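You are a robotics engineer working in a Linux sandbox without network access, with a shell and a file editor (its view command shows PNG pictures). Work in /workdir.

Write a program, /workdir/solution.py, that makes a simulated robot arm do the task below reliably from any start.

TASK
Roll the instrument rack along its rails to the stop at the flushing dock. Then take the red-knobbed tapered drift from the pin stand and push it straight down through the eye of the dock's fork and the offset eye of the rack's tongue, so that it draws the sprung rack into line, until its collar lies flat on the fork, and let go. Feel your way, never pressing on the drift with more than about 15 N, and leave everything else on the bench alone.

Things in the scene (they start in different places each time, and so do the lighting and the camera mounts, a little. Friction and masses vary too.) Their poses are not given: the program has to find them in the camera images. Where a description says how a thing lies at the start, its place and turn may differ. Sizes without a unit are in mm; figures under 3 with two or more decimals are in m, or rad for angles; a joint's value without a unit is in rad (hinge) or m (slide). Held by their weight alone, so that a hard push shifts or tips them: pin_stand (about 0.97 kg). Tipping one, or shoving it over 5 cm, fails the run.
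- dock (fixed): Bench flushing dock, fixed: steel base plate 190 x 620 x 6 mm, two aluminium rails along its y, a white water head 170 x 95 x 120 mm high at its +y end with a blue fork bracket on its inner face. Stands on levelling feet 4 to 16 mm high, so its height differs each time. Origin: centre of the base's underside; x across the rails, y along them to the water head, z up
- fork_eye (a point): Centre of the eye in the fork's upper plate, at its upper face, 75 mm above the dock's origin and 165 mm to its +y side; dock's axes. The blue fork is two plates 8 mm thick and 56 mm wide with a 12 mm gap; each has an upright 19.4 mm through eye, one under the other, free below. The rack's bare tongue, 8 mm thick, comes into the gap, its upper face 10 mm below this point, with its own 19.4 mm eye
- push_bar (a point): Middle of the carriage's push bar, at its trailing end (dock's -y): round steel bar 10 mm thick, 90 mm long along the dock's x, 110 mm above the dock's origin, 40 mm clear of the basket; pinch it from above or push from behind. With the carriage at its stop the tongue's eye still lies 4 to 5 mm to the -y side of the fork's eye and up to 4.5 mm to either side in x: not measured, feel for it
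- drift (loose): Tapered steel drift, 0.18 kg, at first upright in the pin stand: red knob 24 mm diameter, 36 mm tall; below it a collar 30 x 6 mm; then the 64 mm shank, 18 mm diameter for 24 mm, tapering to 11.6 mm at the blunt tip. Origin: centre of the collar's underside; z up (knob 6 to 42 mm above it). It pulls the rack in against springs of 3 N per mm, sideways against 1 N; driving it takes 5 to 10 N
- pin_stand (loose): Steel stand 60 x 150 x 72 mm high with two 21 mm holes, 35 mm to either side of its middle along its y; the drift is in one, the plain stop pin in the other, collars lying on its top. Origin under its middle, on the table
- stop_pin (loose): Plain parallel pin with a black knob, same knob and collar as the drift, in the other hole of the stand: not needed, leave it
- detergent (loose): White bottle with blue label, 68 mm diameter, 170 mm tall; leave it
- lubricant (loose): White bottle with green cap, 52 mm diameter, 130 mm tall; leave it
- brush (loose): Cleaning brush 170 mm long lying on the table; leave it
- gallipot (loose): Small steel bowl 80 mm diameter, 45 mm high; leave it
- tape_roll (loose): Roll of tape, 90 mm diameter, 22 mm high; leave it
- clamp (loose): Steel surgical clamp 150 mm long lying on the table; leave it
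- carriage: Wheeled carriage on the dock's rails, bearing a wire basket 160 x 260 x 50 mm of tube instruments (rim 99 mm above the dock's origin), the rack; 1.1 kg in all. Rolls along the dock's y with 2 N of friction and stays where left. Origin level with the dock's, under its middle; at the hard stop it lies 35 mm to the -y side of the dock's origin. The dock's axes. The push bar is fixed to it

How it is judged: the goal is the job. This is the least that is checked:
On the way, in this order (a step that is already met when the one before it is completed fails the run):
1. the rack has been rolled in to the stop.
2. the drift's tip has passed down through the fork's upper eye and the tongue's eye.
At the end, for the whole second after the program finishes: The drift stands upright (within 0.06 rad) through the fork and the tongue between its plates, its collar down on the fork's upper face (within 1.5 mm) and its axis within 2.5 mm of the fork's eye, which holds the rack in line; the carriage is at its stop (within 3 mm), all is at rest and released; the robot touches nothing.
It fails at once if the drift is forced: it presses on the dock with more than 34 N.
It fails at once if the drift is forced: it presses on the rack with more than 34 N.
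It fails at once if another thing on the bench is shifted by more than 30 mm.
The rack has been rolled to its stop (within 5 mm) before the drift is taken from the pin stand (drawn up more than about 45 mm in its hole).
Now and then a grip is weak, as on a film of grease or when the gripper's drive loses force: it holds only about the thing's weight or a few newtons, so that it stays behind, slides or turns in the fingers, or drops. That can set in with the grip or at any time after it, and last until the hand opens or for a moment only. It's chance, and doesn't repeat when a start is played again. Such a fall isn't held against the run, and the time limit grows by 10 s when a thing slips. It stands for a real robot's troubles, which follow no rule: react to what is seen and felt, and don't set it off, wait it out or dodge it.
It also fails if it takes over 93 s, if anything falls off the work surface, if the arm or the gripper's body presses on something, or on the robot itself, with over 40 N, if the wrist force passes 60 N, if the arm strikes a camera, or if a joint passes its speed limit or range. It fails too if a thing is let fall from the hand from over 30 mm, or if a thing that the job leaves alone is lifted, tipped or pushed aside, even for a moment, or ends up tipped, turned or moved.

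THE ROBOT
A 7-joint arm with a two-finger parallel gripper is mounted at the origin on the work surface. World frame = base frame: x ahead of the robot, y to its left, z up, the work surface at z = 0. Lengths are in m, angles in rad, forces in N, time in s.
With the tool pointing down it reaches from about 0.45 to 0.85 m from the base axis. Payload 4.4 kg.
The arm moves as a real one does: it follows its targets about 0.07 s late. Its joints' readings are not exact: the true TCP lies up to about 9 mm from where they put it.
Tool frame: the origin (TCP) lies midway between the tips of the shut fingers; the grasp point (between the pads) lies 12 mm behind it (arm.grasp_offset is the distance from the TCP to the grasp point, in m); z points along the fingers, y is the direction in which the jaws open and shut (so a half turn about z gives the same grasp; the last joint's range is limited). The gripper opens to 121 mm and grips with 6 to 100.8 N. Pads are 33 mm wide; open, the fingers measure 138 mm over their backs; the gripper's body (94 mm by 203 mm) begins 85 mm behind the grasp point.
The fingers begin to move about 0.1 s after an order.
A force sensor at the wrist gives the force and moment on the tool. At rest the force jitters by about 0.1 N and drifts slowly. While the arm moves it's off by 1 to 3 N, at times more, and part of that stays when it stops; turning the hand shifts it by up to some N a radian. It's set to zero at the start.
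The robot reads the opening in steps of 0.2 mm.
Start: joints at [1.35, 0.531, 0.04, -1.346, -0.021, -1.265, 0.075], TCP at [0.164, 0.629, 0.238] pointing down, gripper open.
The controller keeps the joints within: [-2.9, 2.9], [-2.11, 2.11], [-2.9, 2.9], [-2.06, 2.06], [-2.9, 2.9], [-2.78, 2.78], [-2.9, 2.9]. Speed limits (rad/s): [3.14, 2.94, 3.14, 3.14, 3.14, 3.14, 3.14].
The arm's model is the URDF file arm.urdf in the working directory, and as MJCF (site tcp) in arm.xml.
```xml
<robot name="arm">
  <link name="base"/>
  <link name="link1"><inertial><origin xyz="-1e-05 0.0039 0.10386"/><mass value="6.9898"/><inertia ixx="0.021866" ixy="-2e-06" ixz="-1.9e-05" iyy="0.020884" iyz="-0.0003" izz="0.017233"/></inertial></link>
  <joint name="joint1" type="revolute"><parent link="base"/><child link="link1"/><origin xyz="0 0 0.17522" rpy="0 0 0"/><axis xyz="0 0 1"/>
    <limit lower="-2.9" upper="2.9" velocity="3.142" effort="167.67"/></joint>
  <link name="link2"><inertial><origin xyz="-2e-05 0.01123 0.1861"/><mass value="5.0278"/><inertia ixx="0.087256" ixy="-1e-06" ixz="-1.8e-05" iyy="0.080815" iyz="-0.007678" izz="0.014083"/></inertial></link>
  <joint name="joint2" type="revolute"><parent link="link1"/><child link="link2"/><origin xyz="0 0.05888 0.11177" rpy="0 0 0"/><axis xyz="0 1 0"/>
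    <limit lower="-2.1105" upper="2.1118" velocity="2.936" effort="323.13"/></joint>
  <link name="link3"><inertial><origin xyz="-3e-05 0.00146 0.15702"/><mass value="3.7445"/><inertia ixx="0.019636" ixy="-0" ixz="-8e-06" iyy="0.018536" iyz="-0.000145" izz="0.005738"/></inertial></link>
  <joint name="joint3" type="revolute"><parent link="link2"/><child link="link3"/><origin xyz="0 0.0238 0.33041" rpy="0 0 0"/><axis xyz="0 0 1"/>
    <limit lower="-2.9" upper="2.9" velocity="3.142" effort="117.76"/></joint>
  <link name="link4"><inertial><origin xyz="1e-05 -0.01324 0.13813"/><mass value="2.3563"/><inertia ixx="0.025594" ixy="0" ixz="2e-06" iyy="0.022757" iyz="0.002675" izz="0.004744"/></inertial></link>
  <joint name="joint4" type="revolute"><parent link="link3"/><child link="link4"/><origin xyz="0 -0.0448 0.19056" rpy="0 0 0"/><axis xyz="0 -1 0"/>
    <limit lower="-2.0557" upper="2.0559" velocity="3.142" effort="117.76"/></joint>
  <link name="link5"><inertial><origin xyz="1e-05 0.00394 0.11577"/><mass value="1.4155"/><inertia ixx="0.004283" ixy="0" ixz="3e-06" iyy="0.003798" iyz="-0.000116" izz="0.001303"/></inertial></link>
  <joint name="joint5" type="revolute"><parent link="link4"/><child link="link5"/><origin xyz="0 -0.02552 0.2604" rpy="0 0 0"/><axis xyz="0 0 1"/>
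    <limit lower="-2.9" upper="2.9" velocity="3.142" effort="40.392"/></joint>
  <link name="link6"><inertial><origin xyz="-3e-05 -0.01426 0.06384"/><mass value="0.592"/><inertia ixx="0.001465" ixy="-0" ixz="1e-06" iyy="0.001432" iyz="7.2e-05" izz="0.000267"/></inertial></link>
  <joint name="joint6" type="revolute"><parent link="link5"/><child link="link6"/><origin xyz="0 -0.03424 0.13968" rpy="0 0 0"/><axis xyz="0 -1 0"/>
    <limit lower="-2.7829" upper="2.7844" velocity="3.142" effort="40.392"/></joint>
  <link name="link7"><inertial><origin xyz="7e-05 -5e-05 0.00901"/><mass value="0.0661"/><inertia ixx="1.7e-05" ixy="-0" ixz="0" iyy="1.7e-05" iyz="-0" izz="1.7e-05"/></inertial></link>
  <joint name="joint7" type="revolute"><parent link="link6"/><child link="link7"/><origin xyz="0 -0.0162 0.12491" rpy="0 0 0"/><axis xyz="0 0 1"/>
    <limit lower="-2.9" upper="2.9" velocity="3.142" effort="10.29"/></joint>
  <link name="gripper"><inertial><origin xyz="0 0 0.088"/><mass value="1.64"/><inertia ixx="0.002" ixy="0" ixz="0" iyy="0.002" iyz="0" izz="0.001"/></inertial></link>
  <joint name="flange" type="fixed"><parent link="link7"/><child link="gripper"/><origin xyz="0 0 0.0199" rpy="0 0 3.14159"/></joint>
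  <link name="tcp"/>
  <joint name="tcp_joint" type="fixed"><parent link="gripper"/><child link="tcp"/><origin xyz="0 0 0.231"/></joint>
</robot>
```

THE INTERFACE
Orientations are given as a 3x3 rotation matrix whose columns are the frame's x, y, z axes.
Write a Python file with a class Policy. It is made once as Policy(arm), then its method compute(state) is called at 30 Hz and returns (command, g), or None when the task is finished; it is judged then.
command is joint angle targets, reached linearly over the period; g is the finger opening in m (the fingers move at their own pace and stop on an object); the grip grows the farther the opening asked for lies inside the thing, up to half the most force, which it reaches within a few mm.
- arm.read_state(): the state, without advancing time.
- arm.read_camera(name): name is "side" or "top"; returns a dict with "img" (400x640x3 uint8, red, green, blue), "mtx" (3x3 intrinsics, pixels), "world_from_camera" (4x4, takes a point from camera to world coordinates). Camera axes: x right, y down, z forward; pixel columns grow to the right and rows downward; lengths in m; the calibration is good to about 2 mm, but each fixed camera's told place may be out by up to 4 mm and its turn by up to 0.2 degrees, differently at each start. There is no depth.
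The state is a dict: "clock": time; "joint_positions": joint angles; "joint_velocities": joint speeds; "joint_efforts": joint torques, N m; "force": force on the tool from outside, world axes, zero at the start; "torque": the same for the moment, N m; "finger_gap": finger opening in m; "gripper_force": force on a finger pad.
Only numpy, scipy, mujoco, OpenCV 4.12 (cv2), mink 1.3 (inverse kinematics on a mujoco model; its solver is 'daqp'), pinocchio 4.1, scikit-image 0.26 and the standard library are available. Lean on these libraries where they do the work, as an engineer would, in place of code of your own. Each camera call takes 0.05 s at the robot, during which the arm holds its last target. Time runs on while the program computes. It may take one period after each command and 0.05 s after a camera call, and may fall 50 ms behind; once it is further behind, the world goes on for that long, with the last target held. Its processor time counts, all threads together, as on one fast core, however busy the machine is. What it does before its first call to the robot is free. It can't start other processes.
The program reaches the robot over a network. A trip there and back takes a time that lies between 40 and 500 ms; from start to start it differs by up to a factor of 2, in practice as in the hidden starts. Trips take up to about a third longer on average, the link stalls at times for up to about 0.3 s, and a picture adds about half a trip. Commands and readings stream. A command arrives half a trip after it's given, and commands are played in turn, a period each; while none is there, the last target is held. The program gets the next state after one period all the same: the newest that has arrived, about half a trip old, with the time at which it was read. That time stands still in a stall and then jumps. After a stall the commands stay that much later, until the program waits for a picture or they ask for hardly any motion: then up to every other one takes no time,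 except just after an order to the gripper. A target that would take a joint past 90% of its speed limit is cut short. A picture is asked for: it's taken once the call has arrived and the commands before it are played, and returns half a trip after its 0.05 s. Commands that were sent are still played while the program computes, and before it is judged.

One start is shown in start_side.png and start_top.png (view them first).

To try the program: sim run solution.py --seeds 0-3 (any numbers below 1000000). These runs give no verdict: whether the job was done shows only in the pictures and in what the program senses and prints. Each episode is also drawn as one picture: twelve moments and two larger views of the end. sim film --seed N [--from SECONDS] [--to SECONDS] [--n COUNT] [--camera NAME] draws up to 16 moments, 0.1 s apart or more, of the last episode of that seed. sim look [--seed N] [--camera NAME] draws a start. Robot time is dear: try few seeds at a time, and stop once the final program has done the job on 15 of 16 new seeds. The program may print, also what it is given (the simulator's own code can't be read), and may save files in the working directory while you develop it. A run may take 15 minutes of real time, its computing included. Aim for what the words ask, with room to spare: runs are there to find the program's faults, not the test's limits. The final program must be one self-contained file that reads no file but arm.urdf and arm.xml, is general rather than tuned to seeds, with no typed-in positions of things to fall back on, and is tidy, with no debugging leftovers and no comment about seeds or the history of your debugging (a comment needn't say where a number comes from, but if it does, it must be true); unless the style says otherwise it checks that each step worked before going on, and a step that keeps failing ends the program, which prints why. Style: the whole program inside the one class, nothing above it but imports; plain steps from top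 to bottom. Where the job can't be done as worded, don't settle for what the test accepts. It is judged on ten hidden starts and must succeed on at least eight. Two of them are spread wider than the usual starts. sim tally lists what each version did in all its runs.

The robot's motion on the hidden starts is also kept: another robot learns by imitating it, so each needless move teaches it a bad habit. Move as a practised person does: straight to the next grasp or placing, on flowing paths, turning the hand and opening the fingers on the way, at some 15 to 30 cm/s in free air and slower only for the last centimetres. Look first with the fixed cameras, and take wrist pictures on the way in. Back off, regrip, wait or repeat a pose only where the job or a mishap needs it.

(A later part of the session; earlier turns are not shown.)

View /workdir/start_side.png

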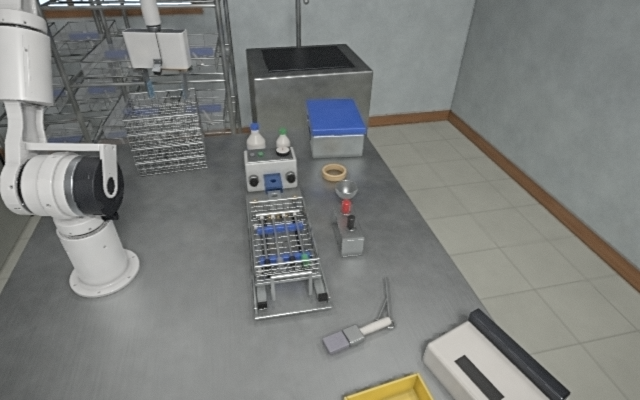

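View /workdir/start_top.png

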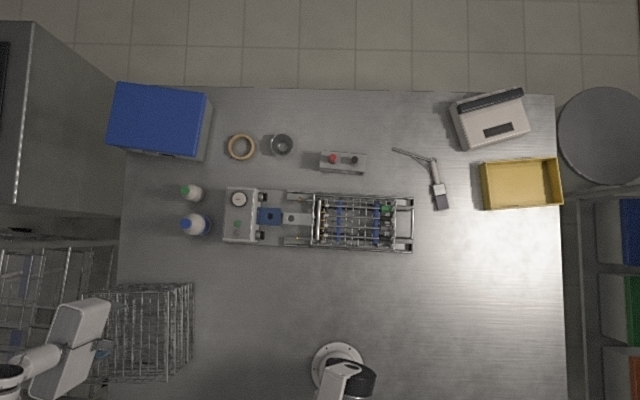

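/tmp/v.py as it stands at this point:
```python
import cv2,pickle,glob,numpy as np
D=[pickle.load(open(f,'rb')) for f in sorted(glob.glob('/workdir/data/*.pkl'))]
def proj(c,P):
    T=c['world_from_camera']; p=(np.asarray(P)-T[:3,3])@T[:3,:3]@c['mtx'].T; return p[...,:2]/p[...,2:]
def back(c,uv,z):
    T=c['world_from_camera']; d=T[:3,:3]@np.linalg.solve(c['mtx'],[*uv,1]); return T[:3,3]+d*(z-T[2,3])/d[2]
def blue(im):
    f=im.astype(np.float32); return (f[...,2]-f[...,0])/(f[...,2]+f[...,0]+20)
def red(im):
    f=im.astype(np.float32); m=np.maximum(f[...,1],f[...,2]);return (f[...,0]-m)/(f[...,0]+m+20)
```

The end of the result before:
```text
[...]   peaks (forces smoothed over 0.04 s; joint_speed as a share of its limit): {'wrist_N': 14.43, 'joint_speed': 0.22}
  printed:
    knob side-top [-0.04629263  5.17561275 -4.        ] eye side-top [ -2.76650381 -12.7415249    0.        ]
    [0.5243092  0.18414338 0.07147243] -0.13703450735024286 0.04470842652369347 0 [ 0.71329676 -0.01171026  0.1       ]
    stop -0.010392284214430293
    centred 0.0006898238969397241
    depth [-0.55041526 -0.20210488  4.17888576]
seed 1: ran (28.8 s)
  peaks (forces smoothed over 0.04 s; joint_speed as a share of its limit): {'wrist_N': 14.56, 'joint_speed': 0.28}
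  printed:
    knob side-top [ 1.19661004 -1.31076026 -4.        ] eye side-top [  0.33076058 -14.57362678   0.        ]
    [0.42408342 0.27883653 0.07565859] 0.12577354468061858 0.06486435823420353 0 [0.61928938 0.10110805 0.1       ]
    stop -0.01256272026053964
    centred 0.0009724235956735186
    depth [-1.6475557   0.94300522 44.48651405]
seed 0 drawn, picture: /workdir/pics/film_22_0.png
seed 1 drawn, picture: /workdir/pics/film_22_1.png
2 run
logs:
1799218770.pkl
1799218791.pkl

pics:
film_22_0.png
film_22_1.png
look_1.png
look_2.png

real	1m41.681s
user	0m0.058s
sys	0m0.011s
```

View /workdir/pics/film_22_1.png

```bash
cd /tmp; python -c "import matplotlib; print(matplotlib.__version__)"; cat > l.py <<'E'
from v import *
import sys
np.set_printoptions(precision=1,suppress=True,linewidth=200,floatmode='fixed')
rows=[]
for f in sorted(glob.glob('/workdir/logs/*.pkl'))[-2:]:
    log,pics,info=pickle.load(open(f,'rb')); print(f)
    last=None
    for i,(tag,t,goal,tcp,F,M,g,gm,gf,q) in enumerate(log):
        nxt=log[min(i+14,len(log)-1)][0]
        if tag in('pushhold','hold') and i%2==0 or (tag in('push','down') and nxt!=tag) or i%(6 if tag in ('close','down','push') else 12)==0:
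            print(tag,f'{t:.2f}',tcp*1e3,(goal-tcp)*1e3,F,f'{g*1e3:.1f} {gm*1e3:.1f} {gf:.1f}')
    r=[]
    for tag,n,c,tcp in pics[2:]:
        u,v=proj(c,tcp-[0,0,.01]).astype(int); r.append(cv2.resize(c['img'][v-30:v+30,u-22:u+22,::-1],None,fx=5,fy=5,interpolation=cv2.INTER_CUBIC))
    r+=[r[0]*0]*(9-len(r)); rows.append(np.hstack(r))
cv2.imwrite('a.png',np.vstack(rows))
E
python l.py
```

View /tmp/a.png

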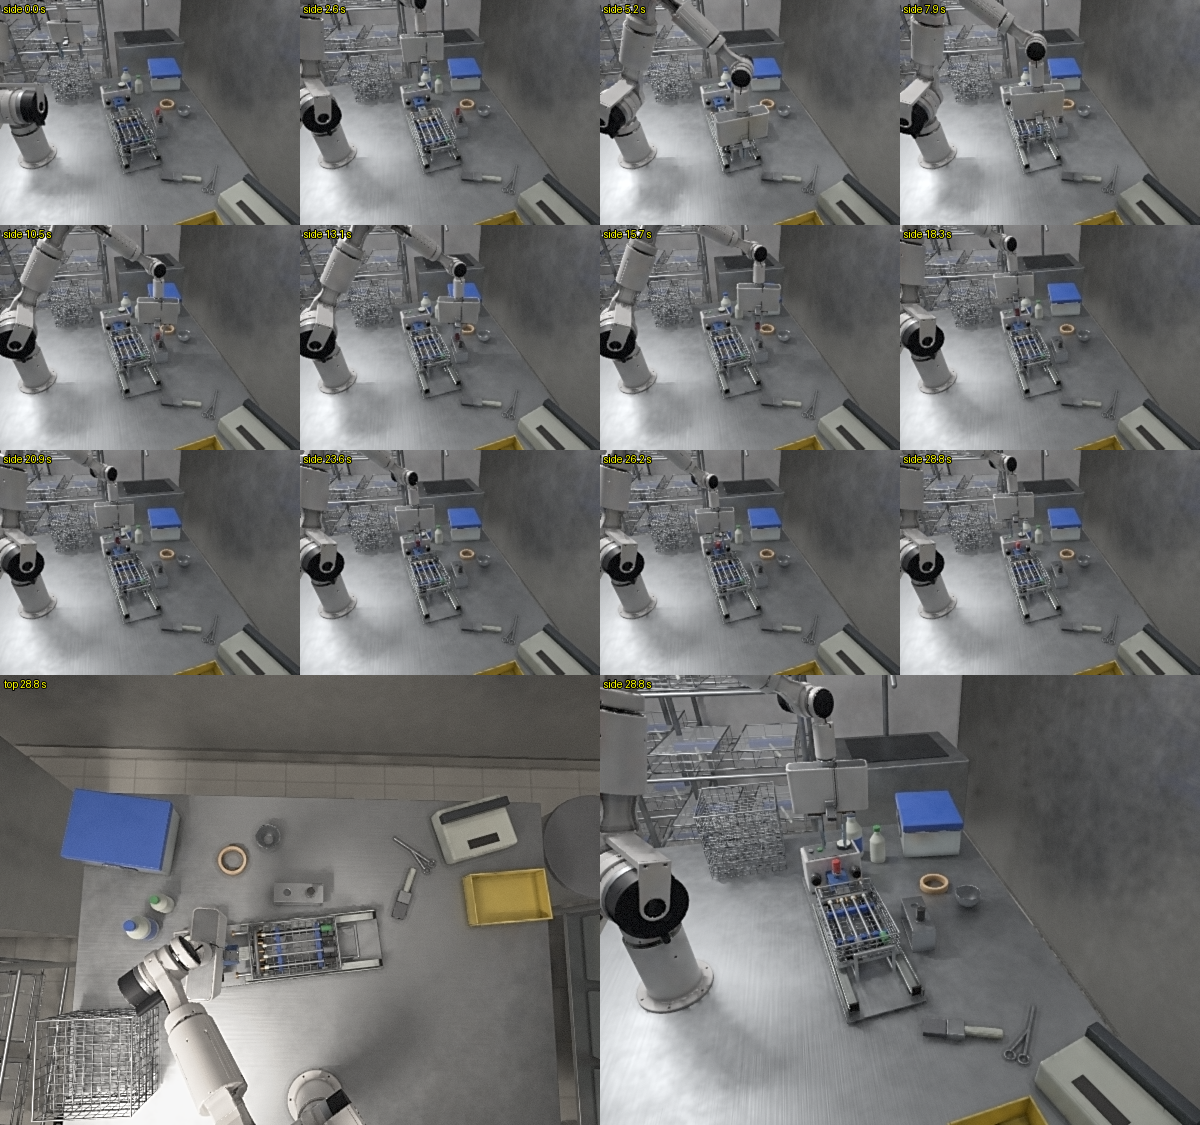

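```text
/workdir/logs/1799218770.pkl
fly 0.00 [163.7 629.0 238.0] [ 1.7 -0.9  0.1] [0.0 0.0 0.0] 121.0 121.0 0.0
fly 0.62 [178.8 621.4 238.3] [ 34.7 -18.3   1.4] [-1.8  1.0 -0.3] 117.5 120.5 0.0
fly 1.02 [265.0 574.1 241.9] [ 44.3 -27.6   1.1] [ 1.1  0.7 -0.1] 108.8 115.0 0.0
fly 1.43 [358.7 512.7 245.0] [ 40.7 -32.3   1.1] [ 0.0  0.1 -0.9] 96.2 105.0 0.0
fly 1.82 [441.6 441.5 247.1] [ 36.5 -40.0   1.7] [-0.1  0.5 -0.6] 81.0 91.5 0.0
fly 2.23 [512.9 352.8 250.1] [ 22.0 -47.0   0.7] [-0.2  0.3  0.3] 64.3 75.5 0.0
fly 2.62 [550.2 250.4 251.3] [  2.0 -54.2   0.2] [ 0.4  0.2 -0.2] 47.5 58.8 0.0
fly 3.02 [550.0 136.6 251.5] [ -4.0 -51.9  -1.8] [-0.1 -0.5  1.0] 31.6 41.9 0.0
fly 3.42 [540.5  27.6 248.0] [ -7.6 -53.8  -3.9] [-0.7 -0.0  0.3] 18.0 26.9 0.0
fly 3.83 [522.2 -84.7 239.7] [-12.2 -50.3  -6.5] [ 0.6 -0.0  0.2] 7.9 14.3 0.0
fly 4.22 [ 493.1 -191.2  225.7] [-15.3 -48.3 -14.4] [ 0.1 -0.6  0.5] 2.5 5.6 0.0
fly 4.62 [ 463.0 -287.3  189.0] [ -6.2 -19.2 -33.4] [-0.5 -1.4  0.4] 2.0 2.2 0.0
fly 5.02 [ 455.1 -308.3  124.8] [  1.9   4.1 -17.1] [-0.1 -0.4 -0.9] 2.0 1.9 0.0
fly 5.42 [ 457.8 -298.6   93.0] [ 1.9 13.7 -6.6] [-0.3 -0.1 -0.6] 2.0 1.9 0.0
fly 5.81 [ 462.0 -269.3   86.6] [ 2.0 16.1 -0.1] [0.1 0.1 0.2] 2.0 1.9 0.0
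push 6.22 [ 466.3 -236.9   86.6] [ 1.1  8.8 -0.1] [-0.6 -3.1 -0.1] 2.0 1.9 1.3
push 6.42 [ 467.6 -227.3   86.6] [ 0.2  1.6 -0.1] [-0.3 -1.5 -0.6] 2.0 1.9 0.9
push 6.62 [ 467.8 -225.9   86.5] [0.3 2.6 0.0] [-0.4 -2.0  1.0] 2.0 1.9 1.1
push 6.83 [ 468.1 -223.4   86.5] [ 0.4  2.5 -0.0] [-0.1 -2.1  0.8] 2.0 1.9 1.1
push 6.85 [ 468.1 -223.1   86.5] [ 0.4  2.6 -0.0] [ 0.0 -2.2  0.8] 2.0 1.9 1.1
push 6.89 [ 468.2 -222.6   86.5] [ 0.4  2.5 -0.0] [-0.2 -2.3  1.1] 2.0 1.9 1.1
push 6.92 [ 468.2 -222.3   86.5] [ 0.4  2.5 -0.0] [-0.5 -2.1  0.8] 2.0 1.9 1.1
push 6.95 [ 468.3 -221.8   86.5] [ 0.4  2.5 -0.0] [-0.3 -2.0  0.9] 2.0 1.9 1.0
push 6.98 [ 468.4 -221.4   86.5] [ 0.4  2.5 -0.0] [-0.3 -2.1  0.8] 2.0 1.9 1.0
push 7.03 [ 468.4 -220.9   86.5] [ 0.3  2.4 -0.0] [-0.1 -2.2  0.6] 2.0 1.9 1.0
push 7.05 [ 468.5 -220.6   86.5] [ 0.4  2.4 -0.0] [-0.2 -2.4  0.8] 2.0 1.9 1.0
push 7.08 [ 468.5 -220.2   86.5] [ 0.4  2.4 -0.0] [-0.1 -2.1  0.6] 2.0 1.9 1.0
push 7.12 [ 468.6 -219.7   86.5] [ 0.3  2.3 -0.0] [-0.4 -2.2  0.8] 2.0 1.9 1.0
push 7.15 [ 468.6 -219.4   86.5] [0.4 2.4 0.0] [-0.3 -2.0  0.8] 2.0 1.9 1.0
push 7.18 [ 468.7 -219.1   86.5] [ 0.4  2.5 -0.0] [-1.3 -5.6  0.7] 2.0 1.9 2.9
push 7.22 [ 468.7 -219.0   86.5] [ 0.4  2.9 -0.1] [-1.6 -7.2  0.0] 2.0 1.9 3.7
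push 7.24 [ 468.7 -219.0   86.6] [ 0.4  3.2 -0.1] [-1.4 -8.0 -0.3] 2.0 1.9 4.2
push 7.28 [ 468.7 -219.0   86.6] [ 0.5  3.6 -0.1] [-1.5 -9.2 -0.7] 2.0 1.9 4.7
pushhold 7.35 [ 468.7 -218.9   86.6] [ 0.5  3.5 -0.2] [ -1.5 -11.0  -1.4] 2.0 1.9 5.7
pushhold 7.42 [ 468.7 -218.9   86.7] [ 0.5  3.5 -0.2] [ -1.8 -13.4  -2.6] 2.0 1.9 6.8
pushhold 7.48 [ 468.7 -218.8   86.8] [ 0.5  3.5 -0.3] [ -1.5 -14.2  -3.2] 2.0 1.9 7.2
pushhold 7.55 [ 468.7 -218.8   86.8] [ 0.5  3.5 -0.3] [ -1.5 -13.9  -3.1] 2.0 1.9 6.9
pushhold 7.62 [ 468.7 -218.8   86.8] [ 0.5  3.5 -0.3] [ -1.5 -13.9  -3.4] 2.0 1.9 7.0
pushhold 7.69 [ 468.7 -218.8   86.8] [ 0.5  3.5 -0.3] [ -1.2 -13.8  -3.2] 2.0 1.9 7.0
tostand 7.82 [ 468.7 -218.8   86.8] [-0.2 -1.1  1.8] [ -1.5 -13.8  -3.2] 3.3 1.9 7.0
tostand 8.22 [ 467.3 -226.2  120.0] [ 2.6  0.9 23.1] [-0.6  0.1  0.6] 18.5 7.7 0.0
tostand 8.62 [ 498.1 -201.2  168.8] [34.5 30.9  7.9] [-0.8 -1.7  0.0] 40.9 27.3 0.0
tostand 9.02 [ 581.3 -127.0  184.1] [34.7 30.0 -0.2] [-0.2 -0.1  0.5] 57.7 48.9 0.0
tostand 9.42 [665.0 -53.7 180.7] [ 29.9  25.8 -14.2] [ 0.1 -0.1  1.1] 60.0 59.8 0.0
tostand 9.82 [711.6 -11.8 142.1] [  1.7   0.1 -11.6] [ 1.1  0.8 -1.1] 60.0 60.0 0.0
tostand 10.47 [713.5 -11.9 130.1] [-0.2  0.2 -7.7] [ 0.1 -0.0  0.7] 60.0 60.0 0.0
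tostand 10.87 [713.0 -11.8 102.1] [ 0.3  0.1 -9.8] [-0.3 -0.2  0.0] 60.0 60.0 0.0
tostand 11.27 [712.9 -11.8  89.1] [0.4 0.1 0.9] [-0.0 -0.0 -0.0] 60.0 60.0 0.0
close 11.61 [713.0 -11.8  89.8] [0.3 0.1 0.2] [-0.1 -0.0 -0.1] 48.0 59.3 0.0
close 11.80 [713.0 -11.8  89.8] [0.2 0.1 0.2] [0.1 0.1 0.0] 42.4 49.6 0.0
close 12.01 [713.2 -11.8  90.0] [0.1 0.1 0.0] [ 0.1 -0.2 -0.2] 40.0 42.6 0.0
close 12.20 [713.3 -11.8  90.0] [0.0 0.1 0.0] [0.2 0.0 0.0] 37.6 40.2 0.0
close 12.40 [713.3 -11.8  90.0] [-0.0  0.1  0.0] [-0.0  0.1  0.1] 35.2 37.8 0.0
close 12.60 [713.3 -11.8  90.0] [-0.0  0.1  0.0] [ 0.3 -0.0 -0.0] 32.8 35.6 0.0
close 12.81 [713.3 -11.8  90.0] [-0.0  0.1  0.0] [ 0.3  0.3 -0.0] 30.4 32.9 0.0
close 13.00 [713.3 -11.8  90.0] [-0.0  0.1  0.0] [ 0.1  0.0 -0.1] 28.0 30.7 0.0
close 13.20 [713.4 -11.8  90.0] [ 0.1  0.0 -0.0] [ 0.9 -0.3 -0.2] 25.6 28.3 0.4
close 13.41 [714.0 -11.8  90.4] [-0.2 -0.1 -0.4] [ 0.6 -0.4 -0.6] 23.2 25.7 0.3
close 13.60 [714.3 -11.8  90.6] [-0.4 -0.2 -0.6] [ 0.2 -0.1 -0.9] 20.8 23.7 16.4
close 13.80 [714.4 -11.8  90.6] [-0.4 -0.2 -0.6] [-0.1 -0.0  1.5] 18.4 23.2 50.4
close 14.00 [714.4 -11.8  90.6] [-0.4 -0.2 -0.6] [-0.3  0.3  3.5] 16.0 23.2 50.4
close 14.20 [714.4 -11.8  90.6] [-0.4 -0.2 -0.6] [-0.5  0.4  4.9] 15.6 23.2 50.4
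lift 14.72 [714.0 -11.9  92.1] [-0.1 -0.1 10.7] [ 3.2 -1.5 -5.0] 15.6 23.2 50.4
lift 15.12 [713.5 -12.0 117.7] [ 0.4 -0.0  8.6] [-0.1  0.2 -2.0] 15.6 23.2 50.4
lift 15.53 [713.8 -12.0 141.7] [0.1 0.1 8.2] [-0.1 -0.1 -2.2] 15.6 23.2 50.4
lift 15.93 [714.3 -12.2 160.8] [-0.4  0.2 -0.8] [ 0.2  0.2 -1.6] 15.6 23.2 50.4
carry 16.40 [713.4 -12.2 160.7] [-1.9  2.7 20.0] [-0.5 -0.2 -2.8] 15.6 23.2 50.4
carry 16.85 [697.0   5.9 208.4] [-39.3  40.4  16.0] [ 1.6 -1.3 -0.7] 15.6 23.2 50.4
carry 17.26 [620.5  85.2 229.6] [-39.9  41.0  -7.3] [-0.0 -0.2 -1.5] 15.6 23.2 50.4
carry 17.67 [544.8 164.1 210.5] [-17.4  17.2 -27.9] [-1.5  1.4 -1.2] 15.6 23.2 50.4
carry 18.07 [524.4 185.0 167.4] [ 0.6 -1.2 -1.9] [-0.2  0.6 -2.7] 15.6 23.2 50.4
down 18.26 [524.8 184.3 165.5] [ 0.1 -0.4 -0.3] [-0.1  0.0 -1.8] 15.6 23.2 50.4
down 18.77 [525.1 184.0 165.1] [-0.2 -0.1 -1.5] [-0.3  0.1 -1.8] 15.6 23.2 50.4
down 18.98 [525.0 184.0 163.6] [-0.1 -0.1 -1.6] [-0.3 -0.1 -1.9] 15.6 23.2 50.4
down 19.18 [524.9 183.9 161.7] [-0.0 -0.0 -1.3] [-0.1  0.3 -1.7] 15.6 23.2 50.4
down 19.38 [524.9 183.9 160.0] [-0.0 -0.0 -1.2] [-0.3  0.1 -2.0] 15.6 23.2 50.4
down 19.57 [525.0 183.8 158.4] [-0.0  0.2 -1.2] [ 0.1  0.2 -1.7] 15.6 23.2 50.4
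down 19.78 [525.0 183.8 156.7] [-0.1  0.2 -1.1] [ 0.2  0.3 -1.6] 15.6 23.2 50.4
down 19.98 [525.0 183.8 155.2] [-0.1  0.2 -1.2] [-0.1 -0.1 -1.7] 15.6 23.2 50.4
down 20.18 [525.0 183.8 153.6] [-0.1  0.2 -1.2] [ 0.1  0.1 -1.4] 15.6 23.2 50.4
down 20.34 [525.1 183.8 152.2] [-0.1  0.3 -1.2] [ 0.0 -0.1 -1.6] 15.6 23.2 50.4
down 20.38 [525.1 183.8 152.0] [-0.1  0.3 -1.2] [-0.0 -0.1 -1.8] 15.6 23.2 50.4
down 20.42 [525.1 183.8 151.6] [-0.1  0.3 -1.1] [-0.1  0.0 -1.7] 15.6 23.2 50.4
down 20.44 [525.0 183.8 151.4] [-0.1  0.3 -1.2] [ 0.1  0.2 -1.7] 15.6 23.2 50.4
down 20.48 [525.0 183.8 151.2] [-0.1  0.2 -1.2] [ 0.0  0.1 -1.7] 15.6 23.2 50.4
down 20.52 [525.0 183.9 150.8] [-0.0  0.2 -1.1] [-0.1  0.0 -1.8] 15.6 23.2 50.4
down 20.54 [525.0 183.9 150.6] [-0.0  0.2 -1.2] [-0.0  0.0 -1.5] 15.6 23.2 50.4
down 20.58 [525.0 183.9 150.3] [-0.0  0.1 -1.1] [-0.1  0.1  0.1] 15.6 23.2 50.4
down 20.62 [525.1 183.9 150.2] [-0.1  0.1 -1.2] [-0.3  0.0  1.5] 15.6 23.2 50.4
down 20.64 [525.1 184.0 150.1] [-0.2  0.1 -1.4] [-0.4 -0.3  2.6] 15.6 23.2 50.4
down 20.68 [525.2 184.0 149.9] [-0.2  0.0 -1.5] [-0.6 -0.1  3.7] 15.6 23.2 50.4
down 20.71 [525.2 184.0 149.8] [-0.3  0.0 -1.6] [-0.9  0.0  4.9] 15.6 23.2 50.4
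down 20.75 [525.3 184.0 149.6] [-0.4 -0.0 -1.7] [-1.2 -0.2  6.9] 15.6 23.2 50.4
down 20.77 [525.4 184.1 149.5] [-0.5 -0.0 -1.9] [-1.3 -0.3  7.8] 15.6 23.2 50.4
hold 20.84 [525.6 184.1 149.2] [-0.7 -0.1 -1.6] [-1.1 -0.5 10.1] 15.6 23.2 50.4
hold 20.91 [525.8 184.1 149.0] [-1.0 -0.0 -1.4] [-1.2 -0.4 11.7] 15.6 23.2 50.4
hold 20.98 [526.0 184.0 149.0] [-1.1 -0.0 -1.3] [-1.1 -0.4 11.5] 15.6 23.2 50.4
hold 21.04 [526.0 184.0 148.9] [-1.1  0.0 -1.3] [-1.2 -0.4 11.5] 15.6 23.2 50.4
hold 21.11 [526.0 184.0 149.0] [-1.1  0.0 -1.3] [-1.2 -0.5 11.6] 15.6 23.2 50.4
hold 21.18 [526.0 184.0 149.0] [-1.1  0.0 -1.3] [-1.2 -0.1 11.4] 15.6 23.2 50.4
/workdir/logs/1799218791.pkl
fly 0.00 [163.7 629.0 238.0] [ 1.3 -0.6  0.1] [0.0 0.0 0.0] 121.0 121.0 0.0
fly 0.67 [181.1 621.0 239.1] [ 32.8 -17.0   2.7] [-1.5  0.8 -0.6] 117.0 120.3 0.0
fly 1.07 [267.7 570.6 245.9] [ 37.4 -29.8   2.5] [-0.6  0.9  0.3] 107.2 113.7 0.0
fly 1.47 [349.2 497.5 251.4] [ 30.2 -39.6   1.7] [ 0.6  1.0 -0.5] 93.1 102.4 0.0
fly 1.88 [409.0 409.0 254.7] [ 21.2 -50.3   0.7] [0.5 0.8 0.9] 76.2 87.8 0.0
fly 2.27 [447.0 304.0 256.0] [ 11.5 -53.3  -0.7] [1.1 0.6 0.6] 58.2 70.7 0.0
fly 2.67 [470.0 194.7 254.7] [  8.8 -53.9  -2.6] [0.6 0.2 0.7] 40.4 52.5 0.0
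fly 3.07 [486.3  86.6 249.7] [  5.1 -56.6  -4.9] [-0.2  0.1 -0.1] 24.4 35.3 0.0
fly 3.48 [494.2 -26.6 240.5] [ -0.6 -54.3  -8.4] [ 0.6  0.4 -0.0] 11.7 19.8 0.0
fly 3.88 [ 491.0 -136.5  222.3] [ -0.7 -52.1 -18.6] [-0.1  0.6 -0.4] 3.8 8.7 0.0
fly 4.28 [ 488.8 -227.7  176.1] [  0.0  -5.6 -35.4] [ 0.8 -1.1  0.2] 2.0 2.7 0.0
fly 4.67 [ 487.1 -231.2  108.8] [  0.2   9.4 -14.9] [ 0.3 -0.5 -1.1] 2.0 1.9 0.0
fly 5.08 [ 485.1 -206.7   90.3] [-1.6 15.8  0.4] [-0.1  0.3 -0.2] 2.0 1.9 0.0
fly 5.47 [ 481.8 -176.0   90.9] [-2.3 16.8 -0.3] [ 0.5 -2.5  0.2] 2.0 1.9 1.3
push 5.88 [ 477.5 -143.3   90.8] [-1.2  9.3 -0.1] [ 0.8 -2.5  0.8] 2.0 1.9 1.3
push 6.07 [ 476.2 -133.1   90.7] [-0.2  1.5 -0.1] [ 0.8 -1.2  0.4] 2.0 1.9 0.9
push 6.28 [ 476.0 -131.6   90.6] [-0.3  2.4  0.1] [ 0.5 -2.0  1.8] 2.0 1.9 1.1
push 6.31 [ 476.0 -131.2   90.6] [-0.3  2.4  0.1] [ 0.7 -2.0  1.6] 2.0 1.9 1.1
push 6.34 [ 475.9 -130.9   90.6] [-0.3  2.4  0.1] [ 0.3 -1.8  1.3] 2.0 1.9 1.1
push 6.38 [ 475.9 -130.5   90.6] [-0.3  2.4  0.1] [ 0.4 -1.8  1.4] 2.0 1.9 1.1
push 6.41 [ 475.8 -130.1   90.6] [-0.3  2.4  0.1] [ 0.6 -2.0  1.4] 2.0 1.9 1.1
push 6.43 [ 475.8 -129.8   90.6] [-0.3  2.5  0.1] [ 0.9 -1.6  1.4] 2.0 1.9 1.1
push 6.47 [ 475.7 -129.2   90.6] [-0.3  2.4  0.0] [ 1.0 -1.9  1.1] 2.0 1.9 1.1
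push 6.51 [ 475.6 -128.8   90.6] [-0.3  2.4  0.0] [ 1.0 -2.1  1.1] 2.0 1.9 1.1
push 6.54 [ 475.6 -128.4   90.6] [-0.3  2.4  0.0] [ 0.7 -1.8  1.0] 2.0 1.9 1.1
push 6.58 [ 475.5 -128.0   90.6] [-0.3  2.3  0.0] [ 0.5 -1.8  1.2] 2.0 1.9 1.0
push 6.61 [ 475.5 -127.5   90.6] [-0.3  2.3  0.0] [ 0.8 -1.9  0.8] 2.0 1.9 1.0
push 6.64 [ 475.5 -127.2   90.6] [-0.3  2.4  0.0] [ 0.8 -4.6  1.0] 2.0 1.9 2.6
push 6.67 [ 475.5 -127.1   90.7] [-0.4  2.7 -0.0] [ 0.7 -6.7  0.3] 2.0 1.9 3.4
push 6.71 [ 475.5 -127.1   90.7] [-0.5  3.0 -0.1] [ 0.6 -8.0  0.0] 2.0 1.9 4.1
push 6.74 [ 475.5 -127.0   90.8] [-0.5  3.4 -0.1] [ 0.9 -9.1 -0.5] 2.0 1.9 4.6
pushhold 6.81 [ 475.5 -127.0   90.8] [-0.5  3.3 -0.2] [  1.4 -10.8  -1.6] 2.0 1.9 5.6
pushhold 6.88 [ 475.5 -126.9   90.9] [-0.5  3.2 -0.2] [  1.7 -12.9  -2.4] 2.0 1.9 6.6
pushhold 6.94 [ 475.5 -126.9   90.9] [-0.5  3.2 -0.3] [  2.2 -14.0  -3.5] 2.0 1.9 7.3
pushhold 7.01 [ 475.5 -126.9   91.0] [-0.5  3.2 -0.3] [  2.2 -13.9  -3.4] 2.0 1.9 7.0
pushhold 7.08 [ 475.5 -126.9   91.0] [-0.5  3.2 -0.3] [  2.1 -13.8  -3.2] 2.0 1.9 7.0
pushhold 7.14 [ 475.5 -126.9   91.0] [-0.5  3.2 -0.3] [  2.2 -13.9  -3.4] 2.0 1.9 7.0
tostand 7.47 [ 474.3 -128.5   93.4] [ 2.2 -6.6 25.5] [-0.2  0.7 -1.1] 10.3 2.9 0.0
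tostand 7.88 [ 478.9 -131.5  152.6] [14.7 24.3 17.5] [-0.7 -0.9  0.0] 33.1 18.1 0.0
tostand 8.28 [524.7 -56.0 184.0] [24.9 41.7  1.5] [-0.5  0.2  0.6] 54.5 42.1 0.0
tostand 8.68 [581.8  39.7 184.3] [ 22.8  37.1 -13.1] [-0.3 -0.1 -0.2] 60.0 58.8 0.0
tostand 9.07 [617.9 100.4 143.7] [  1.3   0.7 -12.6] [ 0.4  0.7 -0.6] 60.0 60.0 0.0
tostand 9.79 [619.2 100.9 130.0] [ 0.1  0.2 -5.0] [0.0 0.2 0.2] 60.0 60.0 0.0
tostand 10.19 [619.3 100.8 107.1] [  0.0   0.3 -13.0] [0.2 0.4 0.5] 60.0 60.0 0.0
tostand 10.59 [618.8 101.0  89.1] [0.5 0.1 0.9] [0.1 0.2 0.1] 60.0 60.0 0.0
close 10.96 [619.1 101.0  89.8] [0.2 0.1 0.2] [0.3 0.3 0.2] 50.0 60.0 0.0
close 11.16 [619.1 101.0  89.9] [0.2 0.1 0.1] [ 0.2  0.2 -0.1] 42.8 52.5 0.0
close 11.36 [619.2 101.1  89.9] [0.1 0.0 0.1] [0.3 0.2 0.3] 40.4 43.6 0.0
close 11.56 [619.3 101.1  90.0] [0.0 0.0 0.0] [0.3 0.1 0.1] 38.0 40.9 0.0
close 11.76 [619.3 101.1  90.0] [-0.0  0.0  0.0] [0.3 0.2 0.1] 35.6 38.5 0.0
close 11.96 [619.3 101.1  90.0] [-0.0  0.0  0.0] [0.1 0.1 0.2] 33.2 36.1 0.0
close 12.16 [619.3 101.1  90.0] [-0.0  0.0 -0.0] [0.3 0.2 0.2] 30.8 33.6 0.0
close 12.35 [619.4 101.1  90.0] [ 0.1 -0.0 -0.0] [ 1.1 -0.5 -0.1] 28.4 31.5 0.4
close 12.56 [619.9 101.2  90.3] [ 0.1 -0.3 -0.3] [ 1.0 -0.2 -0.4] 26.0 29.0 0.3
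close 12.76 [620.6 101.4  90.6] [-0.4 -0.5 -0.6] [ 0.6  0.0 -0.2] 23.6 26.6 0.4
close 12.96 [621.3 101.3  90.7] [ 0.2 -0.8 -0.7] [ 2.9 -1.0  1.3] 21.2 24.2 1.6
close 13.16 [621.6 101.1  90.5] [ 0.4 -0.7 -0.5] [-1.3  2.3  6.7] 18.8 23.2 50.2
close 13.36 [621.7 101.1  90.5] [-1.3 -0.2 -0.5] [-1.4  2.8  9.4] 16.4 23.2 50.2
close 13.56 [621.6 101.0  90.5] [-1.3 -0.2 -0.5] [2.1 2.4 5.5] 15.6 23.2 50.2
lift 14.12 [621.3 100.9  90.9] [-1.1 -0.0  9.8] [ 4.5  0.1 -4.1] 15.6 23.2 50.3
lift 14.53 [619.7 100.4 114.5] [0.5 0.5 9.8] [-0.1  0.4 -2.0] 15.6 23.2 50.2
lift 14.93 [620.2 100.5 137.8] [ 0.0  0.3 10.1] [-0.0 -0.2 -2.0] 15.6 23.2 50.2
lift 15.32 [620.5 100.9 160.1] [-0.3 -0.0 -0.1] [ 0.2 -0.0 -1.3] 15.6 23.2 50.2
carry 15.93 [619.5 100.7 160.6] [-0.8  1.5 15.5] [-0.0  0.1 -3.3] 15.6 23.2 50.2
carry 16.32 [600.0 120.2 211.6] [-32.6  28.8  12.9] [ 1.8 -0.6 -0.8] 15.6 23.2 50.2
carry 16.73 [520.2 192.1 231.0] [-35.3  31.9  -5.3] [ 0.3  0.8 -1.8] 15.6 23.2 50.2
carry 17.12 [441.9 263.6 211.5] [-14.3  12.6 -24.6] [-0.8  1.4 -1.4] 15.6 23.2 50.2
carry 17.52 [423.9 279.5 170.8] [ 1.1 -0.9 -1.1] [ 0.3  0.2 -3.0] 15.6 23.2 50.2
down 17.73 [424.9 278.7 169.7] [ 0.2 -0.1 -0.3] [ 0.1  0.5 -1.7] 15.6 23.2 50.2
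down 18.22 [425.4 278.7 169.6] [-0.3 -0.1 -1.8] [ 0.2  0.3 -1.5] 15.6 23.2 50.2
down 18.42 [425.2 278.6 168.0] [-0.2 -0.1 -1.8] [-0.0  0.1 -1.8] 15.6 23.2 50.2
down 18.62 [425.1 278.5 166.1] [-0.1  0.0 -1.5] [ 0.3  0.4 -1.9] 15.6 23.2 50.2
down 18.82 [425.1 278.4 164.3] [-0.0 -0.0 -1.3] [ 0.3  0.0 -1.7] 15.6 23.2 50.2
down 19.02 [425.1 278.4 162.8] [ 0.0 -0.1 -1.4] [ 0.2 -0.0 -1.8] 15.6 23.2 50.2
down 19.22 [425.1 278.3 161.2] [ 0.0 -0.1 -1.4] [ 0.2 -0.1 -1.7] 15.6 23.2 50.2
down 19.41 [425.1 278.2 159.6] [ 0.0 -0.0 -1.4] [ 0.3  0.1 -1.8] 15.6 23.2 50.2
down 19.62 [425.2 278.1 158.0] [-0.0 -0.0 -1.4] [ 0.0  0.1 -1.8] 15.6 23.2 50.2
down 19.82 [425.2 278.0 156.4] [-0.0 -0.1 -1.4] [ 0.2  0.0 -1.7] 15.6 23.2 50.2
down 20.01 [425.2 277.9 154.8] [-0.0 -0.0 -1.4] [ 0.1  0.2 -1.8] 15.6 23.2 50.2
down 20.22 [425.2 277.8 153.2] [-0.0 -0.0 -1.4] [ 0.0  0.4 -1.7] 15.6 23.2 50.2
down 20.42 [425.2 277.8 151.7] [-0.1 -0.1 -1.5] [0.0 0.3 1.0] 15.6 23.2 50.2
down 20.62 [425.5 277.9 150.5] [-0.5 -0.3 -1.9] [-0.3 -0.6  0.9] 15.6 23.2 50.3
down 20.82 [425.2 277.3 148.3] [-0.0  0.1 -1.3] [ 1.1 -0.9 -0.9] 15.6 23.2 50.2
down 21.02 [425.4 277.1 146.7] [ 0.0 -0.0 -1.3] [ 1.1 -0.7 -0.9] 15.6 23.2 50.2
down 21.22 [425.5 277.0 145.2] [ 0.1 -0.1 -1.4] [ 1.2 -0.6 -0.9] 15.6 23.2 50.2
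down 21.42 [425.7 276.8 143.6] [ 0.1 -0.1 -1.4] [ 1.1 -0.4 -0.8] 15.6 23.2 50.2
down 21.62 [425.8 276.7 142.0] [ 0.1 -0.1 -1.4] [ 0.9 -0.3 -0.9] 15.6 23.2 50.2
down 21.82 [426.0 276.5 140.4] [ 0.2 -0.1 -1.4] [ 1.2 -0.3 -0.8] 15.6 23.2 50.2
down 22.02 [426.2 276.4 138.8] [ 0.2 -0.2 -1.4] [ 0.8 -0.3 -1.2] 15.6 23.2 50.2
down 22.22 [426.3 276.3 137.2] [ 0.2 -0.2 -1.4] [ 1.0 -0.3 -0.8] 15.6 23.2 50.2
down 22.41 [426.5 276.2 135.7] [ 0.2 -0.3 -1.5] [ 0.8  0.1 -0.4] 15.6 23.2 50.2
down 22.62 [426.8 276.3 134.1] [ 0.1 -0.3 -1.5] [0.8 0.6 0.8] 15.6 23.2 50.2
down 22.81 [426.9 276.3 132.6] [ 0.1 -0.3 -1.6] [0.6 1.1 1.6] 15.6 23.2 50.2
down 23.02 [426.9 276.3 130.9] [ 0.1 -0.1 -1.5] [0.1 1.7 2.4] 15.6 23.2 50.2
down 23.22 [427.0 276.4 129.2] [-0.1  0.1 -1.5] [-0.1  2.0  3.2] 15.6 23.2 50.2
down 23.42 [427.1 276.5 127.7] [-0.3  0.4 -1.5] [-0.9  2.7  4.5] 15.6 23.2 50.2
down 23.61 [427.0 276.7 126.1] [-0.4  0.5 -1.5] [-0.7  2.2  4.8] 15.6 23.2 50.2
down 23.81 [426.8 277.1 124.5] [-0.3  0.4 -1.5] [0.3 0.9 4.8] 15.6 23.2 50.2
down 24.02 [426.6 277.3 122.8] [-0.0  0.2 -1.4] [0.5 0.8 5.1] 15.6 23.2 50.2
down 24.22 [426.6 277.5 121.2] [-0.0  0.1 -1.4] [0.2 0.8 5.3] 15.6 23.2 50.2
down 24.42 [426.6 277.5 119.6] [-0.0  0.0 -1.4] [-0.0  0.8  6.0] 15.6 23.2 50.2
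down 24.62 [426.6 277.6 118.1] [-0.0  0.1 -1.5] [-0.1  0.7  6.5] 15.6 23.2 50.2
down 24.77 [426.6 277.6 116.9] [-0.0  0.1 -1.6] [0.2 0.6 7.2] 15.6 23.2 50.2
down 24.82 [426.7 277.6 116.5] [-0.1  0.1 -1.5] [-0.2  0.6  7.3] 15.6 23.2 50.2
down 24.85 [426.7 277.6 116.3] [-0.1  0.1 -1.6] [0.1 0.3 7.5] 15.6 23.2 50.2
down 24.88 [426.6 277.6 116.0] [-0.1  0.0 -1.6] [-0.1  0.3  7.5] 15.6 23.2 50.2
down 24.92 [426.7 277.6 115.8] [-0.1  0.0 -1.6] [-0.2  0.5  7.5] 15.6 23.2 50.2
down 24.96 [426.7 277.6 115.4] [-0.1  0.0 -1.5] [0.1 0.5 7.7] 15.6 23.2 50.2
down 24.98 [426.7 277.7 115.3] [-0.1  0.0 -1.6] [-0.1  0.3  7.4] 15.6 23.2 50.2
down 25.02 [426.7 277.6 115.0] [-0.1  0.0 -1.6] [-0.0  0.2  7.8] 15.6 23.2 50.2
down 25.06 [426.7 277.6 114.7] [-0.1  0.0 -1.5] [-0.2  0.5  7.7] 15.6 23.2 50.2
down 25.08 [426.7 277.7 114.5] [-0.1  0.0 -1.6] [0.2 0.5 8.1] 15.6 23.2 50.2
down 25.12 [426.7 277.6 114.2] [-0.1  0.0 -1.6] [-0.1  0.3  8.2] 15.6 23.2 50.2
down 25.15 [426.7 277.7 113.9] [-0.1  0.0 -1.6] [-0.1  0.4  8.2] 15.6 23.2 50.2
down 25.18 [426.7 277.7 113.7] [-0.1  0.0 -1.6] [-0.1  0.4  8.2] 15.6 23.2 50.2
down 25.22 [426.7 277.6 113.4] [-0.1  0.0 -1.6] [-0.1  0.5  8.2] 15.6 23.2 50.2
hold 25.28 [426.7 277.7 112.9] [-0.1  0.0 -1.1] [0.1 0.4 8.5] 15.6 23.2 50.2
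hold 25.35 [426.7 277.6 112.4] [-0.1  0.0 -0.6] [-0.2  0.2  8.6] 15.6 23.2 50.2
hold 25.42 [426.7 277.6 112.0] [-0.1  0.0 -0.2] [-0.3  0.5  8.5] 15.6 23.2 50.2
hold 25.49 [426.7 277.6 112.0] [-0.1  0.0 -0.2] [-0.1  0.4  8.7] 15.6 23.2 50.2
hold 25.55 [426.7 277.6 112.0] [-0.1  0.0 -0.2] [-0.1  0.4  8.6] 15.6 23.2 50.2
hold 25.62 [426.7 277.6 112.0] [-0.1  0.0 -0.2] [-0.1  0.5  8.7] 15.6 23.2 50.2
hold 25.85 [426.7 277.6 112.0] [-0.1  0.0 -0.2] [0.1 0.5 8.7] 50.0 23.2 50.2
hold 25.92 [426.7 277.6 112.0] [-0.1  0.0 -0.2] [-0.1  0.4  8.7] 50.0 23.2 50.2
hold 25.98 [426.7 277.6 112.0] [-0.1  0.0 -0.2] [-0.1  0.5  8.7] 50.0 23.2 50.2
hold 26.05 [426.4 277.4 111.7] [0.2 0.2 0.1] [0.6 0.2 0.4] 50.0 27.8 0.0
hold 26.11 [426.0 277.2 111.3] [0.5 0.5 0.5] [ 0.0  0.1 -0.1] 50.0 35.8 0.0
hold 26.18 [425.9 277.1 111.2] [0.6 0.6 0.6] [ 0.2  0.2 -0.0] 50.0 46.2 0.0
hold 26.25 [425.9 277.1 111.2] [0.6 0.6 0.6] [ 0.2  0.1 -0.0] 50.0 49.1 0.0
hold 26.32 [425.9 277.1 111.2] [0.6 0.6 0.6] [0.2 0.1 0.1] 50.0 49.9 0.0
hold 26.38 [426.0 277.1 111.2] [0.6 0.6 0.6] [0.0 0.2 0.2] 50.0 49.9 0.0
hold 26.44 [425.9 277.1 111.2] [0.6 0.5 2.0] [0.2 0.1 0.0] 50.0 50.1 0.0
hold 26.51 [425.9 277.1 111.2] [0.6 0.5 6.0] [0.0 0.2 0.1] 50.0 50.1 0.0
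hold 26.58 [425.9 277.1 111.2] [ 0.6  0.6 12.6] [ 0.7  0.5 -0.6] 50.0 50.1 0.0
hold 26.65 [425.2 276.7 112.9] [ 1.3  1.0 20.2] [-0.1 -0.1 -1.0] 50.0 50.1 0.0
hold 26.71 [424.9 276.5 117.2] [ 1.6  1.1 27.9] [-0.6 -0.1 -1.2] 50.0 50.1 0.0
hold 26.77 [425.3 276.8 125.3] [ 1.3  0.8 32.9] [ 0.0 -0.0 -0.7] 50.0 50.1 0.0
hold 26.80 [425.4 277.0 129.1] [ 1.1  0.7 40.2] [-0.3 -0.2 -0.7] 50.0 50.1 0.0
hold 26.80 [425.4 277.0 129.1] [ 1.1  0.7 49.1] [-0.3 -0.2 -0.7] 50.0 50.1 0.0
hold 26.98 [427.9 278.8 154.5] [-1.3 -1.1 30.4] [0.8 0.8 2.3] 50.0 50.1 0.0
hold 27.05 [426.4 277.9 155.2] [ 0.1 -0.2 34.1] [ 0.2  0.7 -3.3] 50.0 50.1 0.0
hold 27.12 [424.6 276.7 162.8] [ 1.9  0.9 28.8] [-0.9 -0.6 -0.8] 50.0 50.1 0.0
Traceback (most recent call last):
  File "<string>", line 1, in <module>
    import matplotlib; print(matplotlib.__version__)
    ^^^^^^^^^^^^^^^^^
ModuleNotFoundError: No module named 'matplotlib'
```

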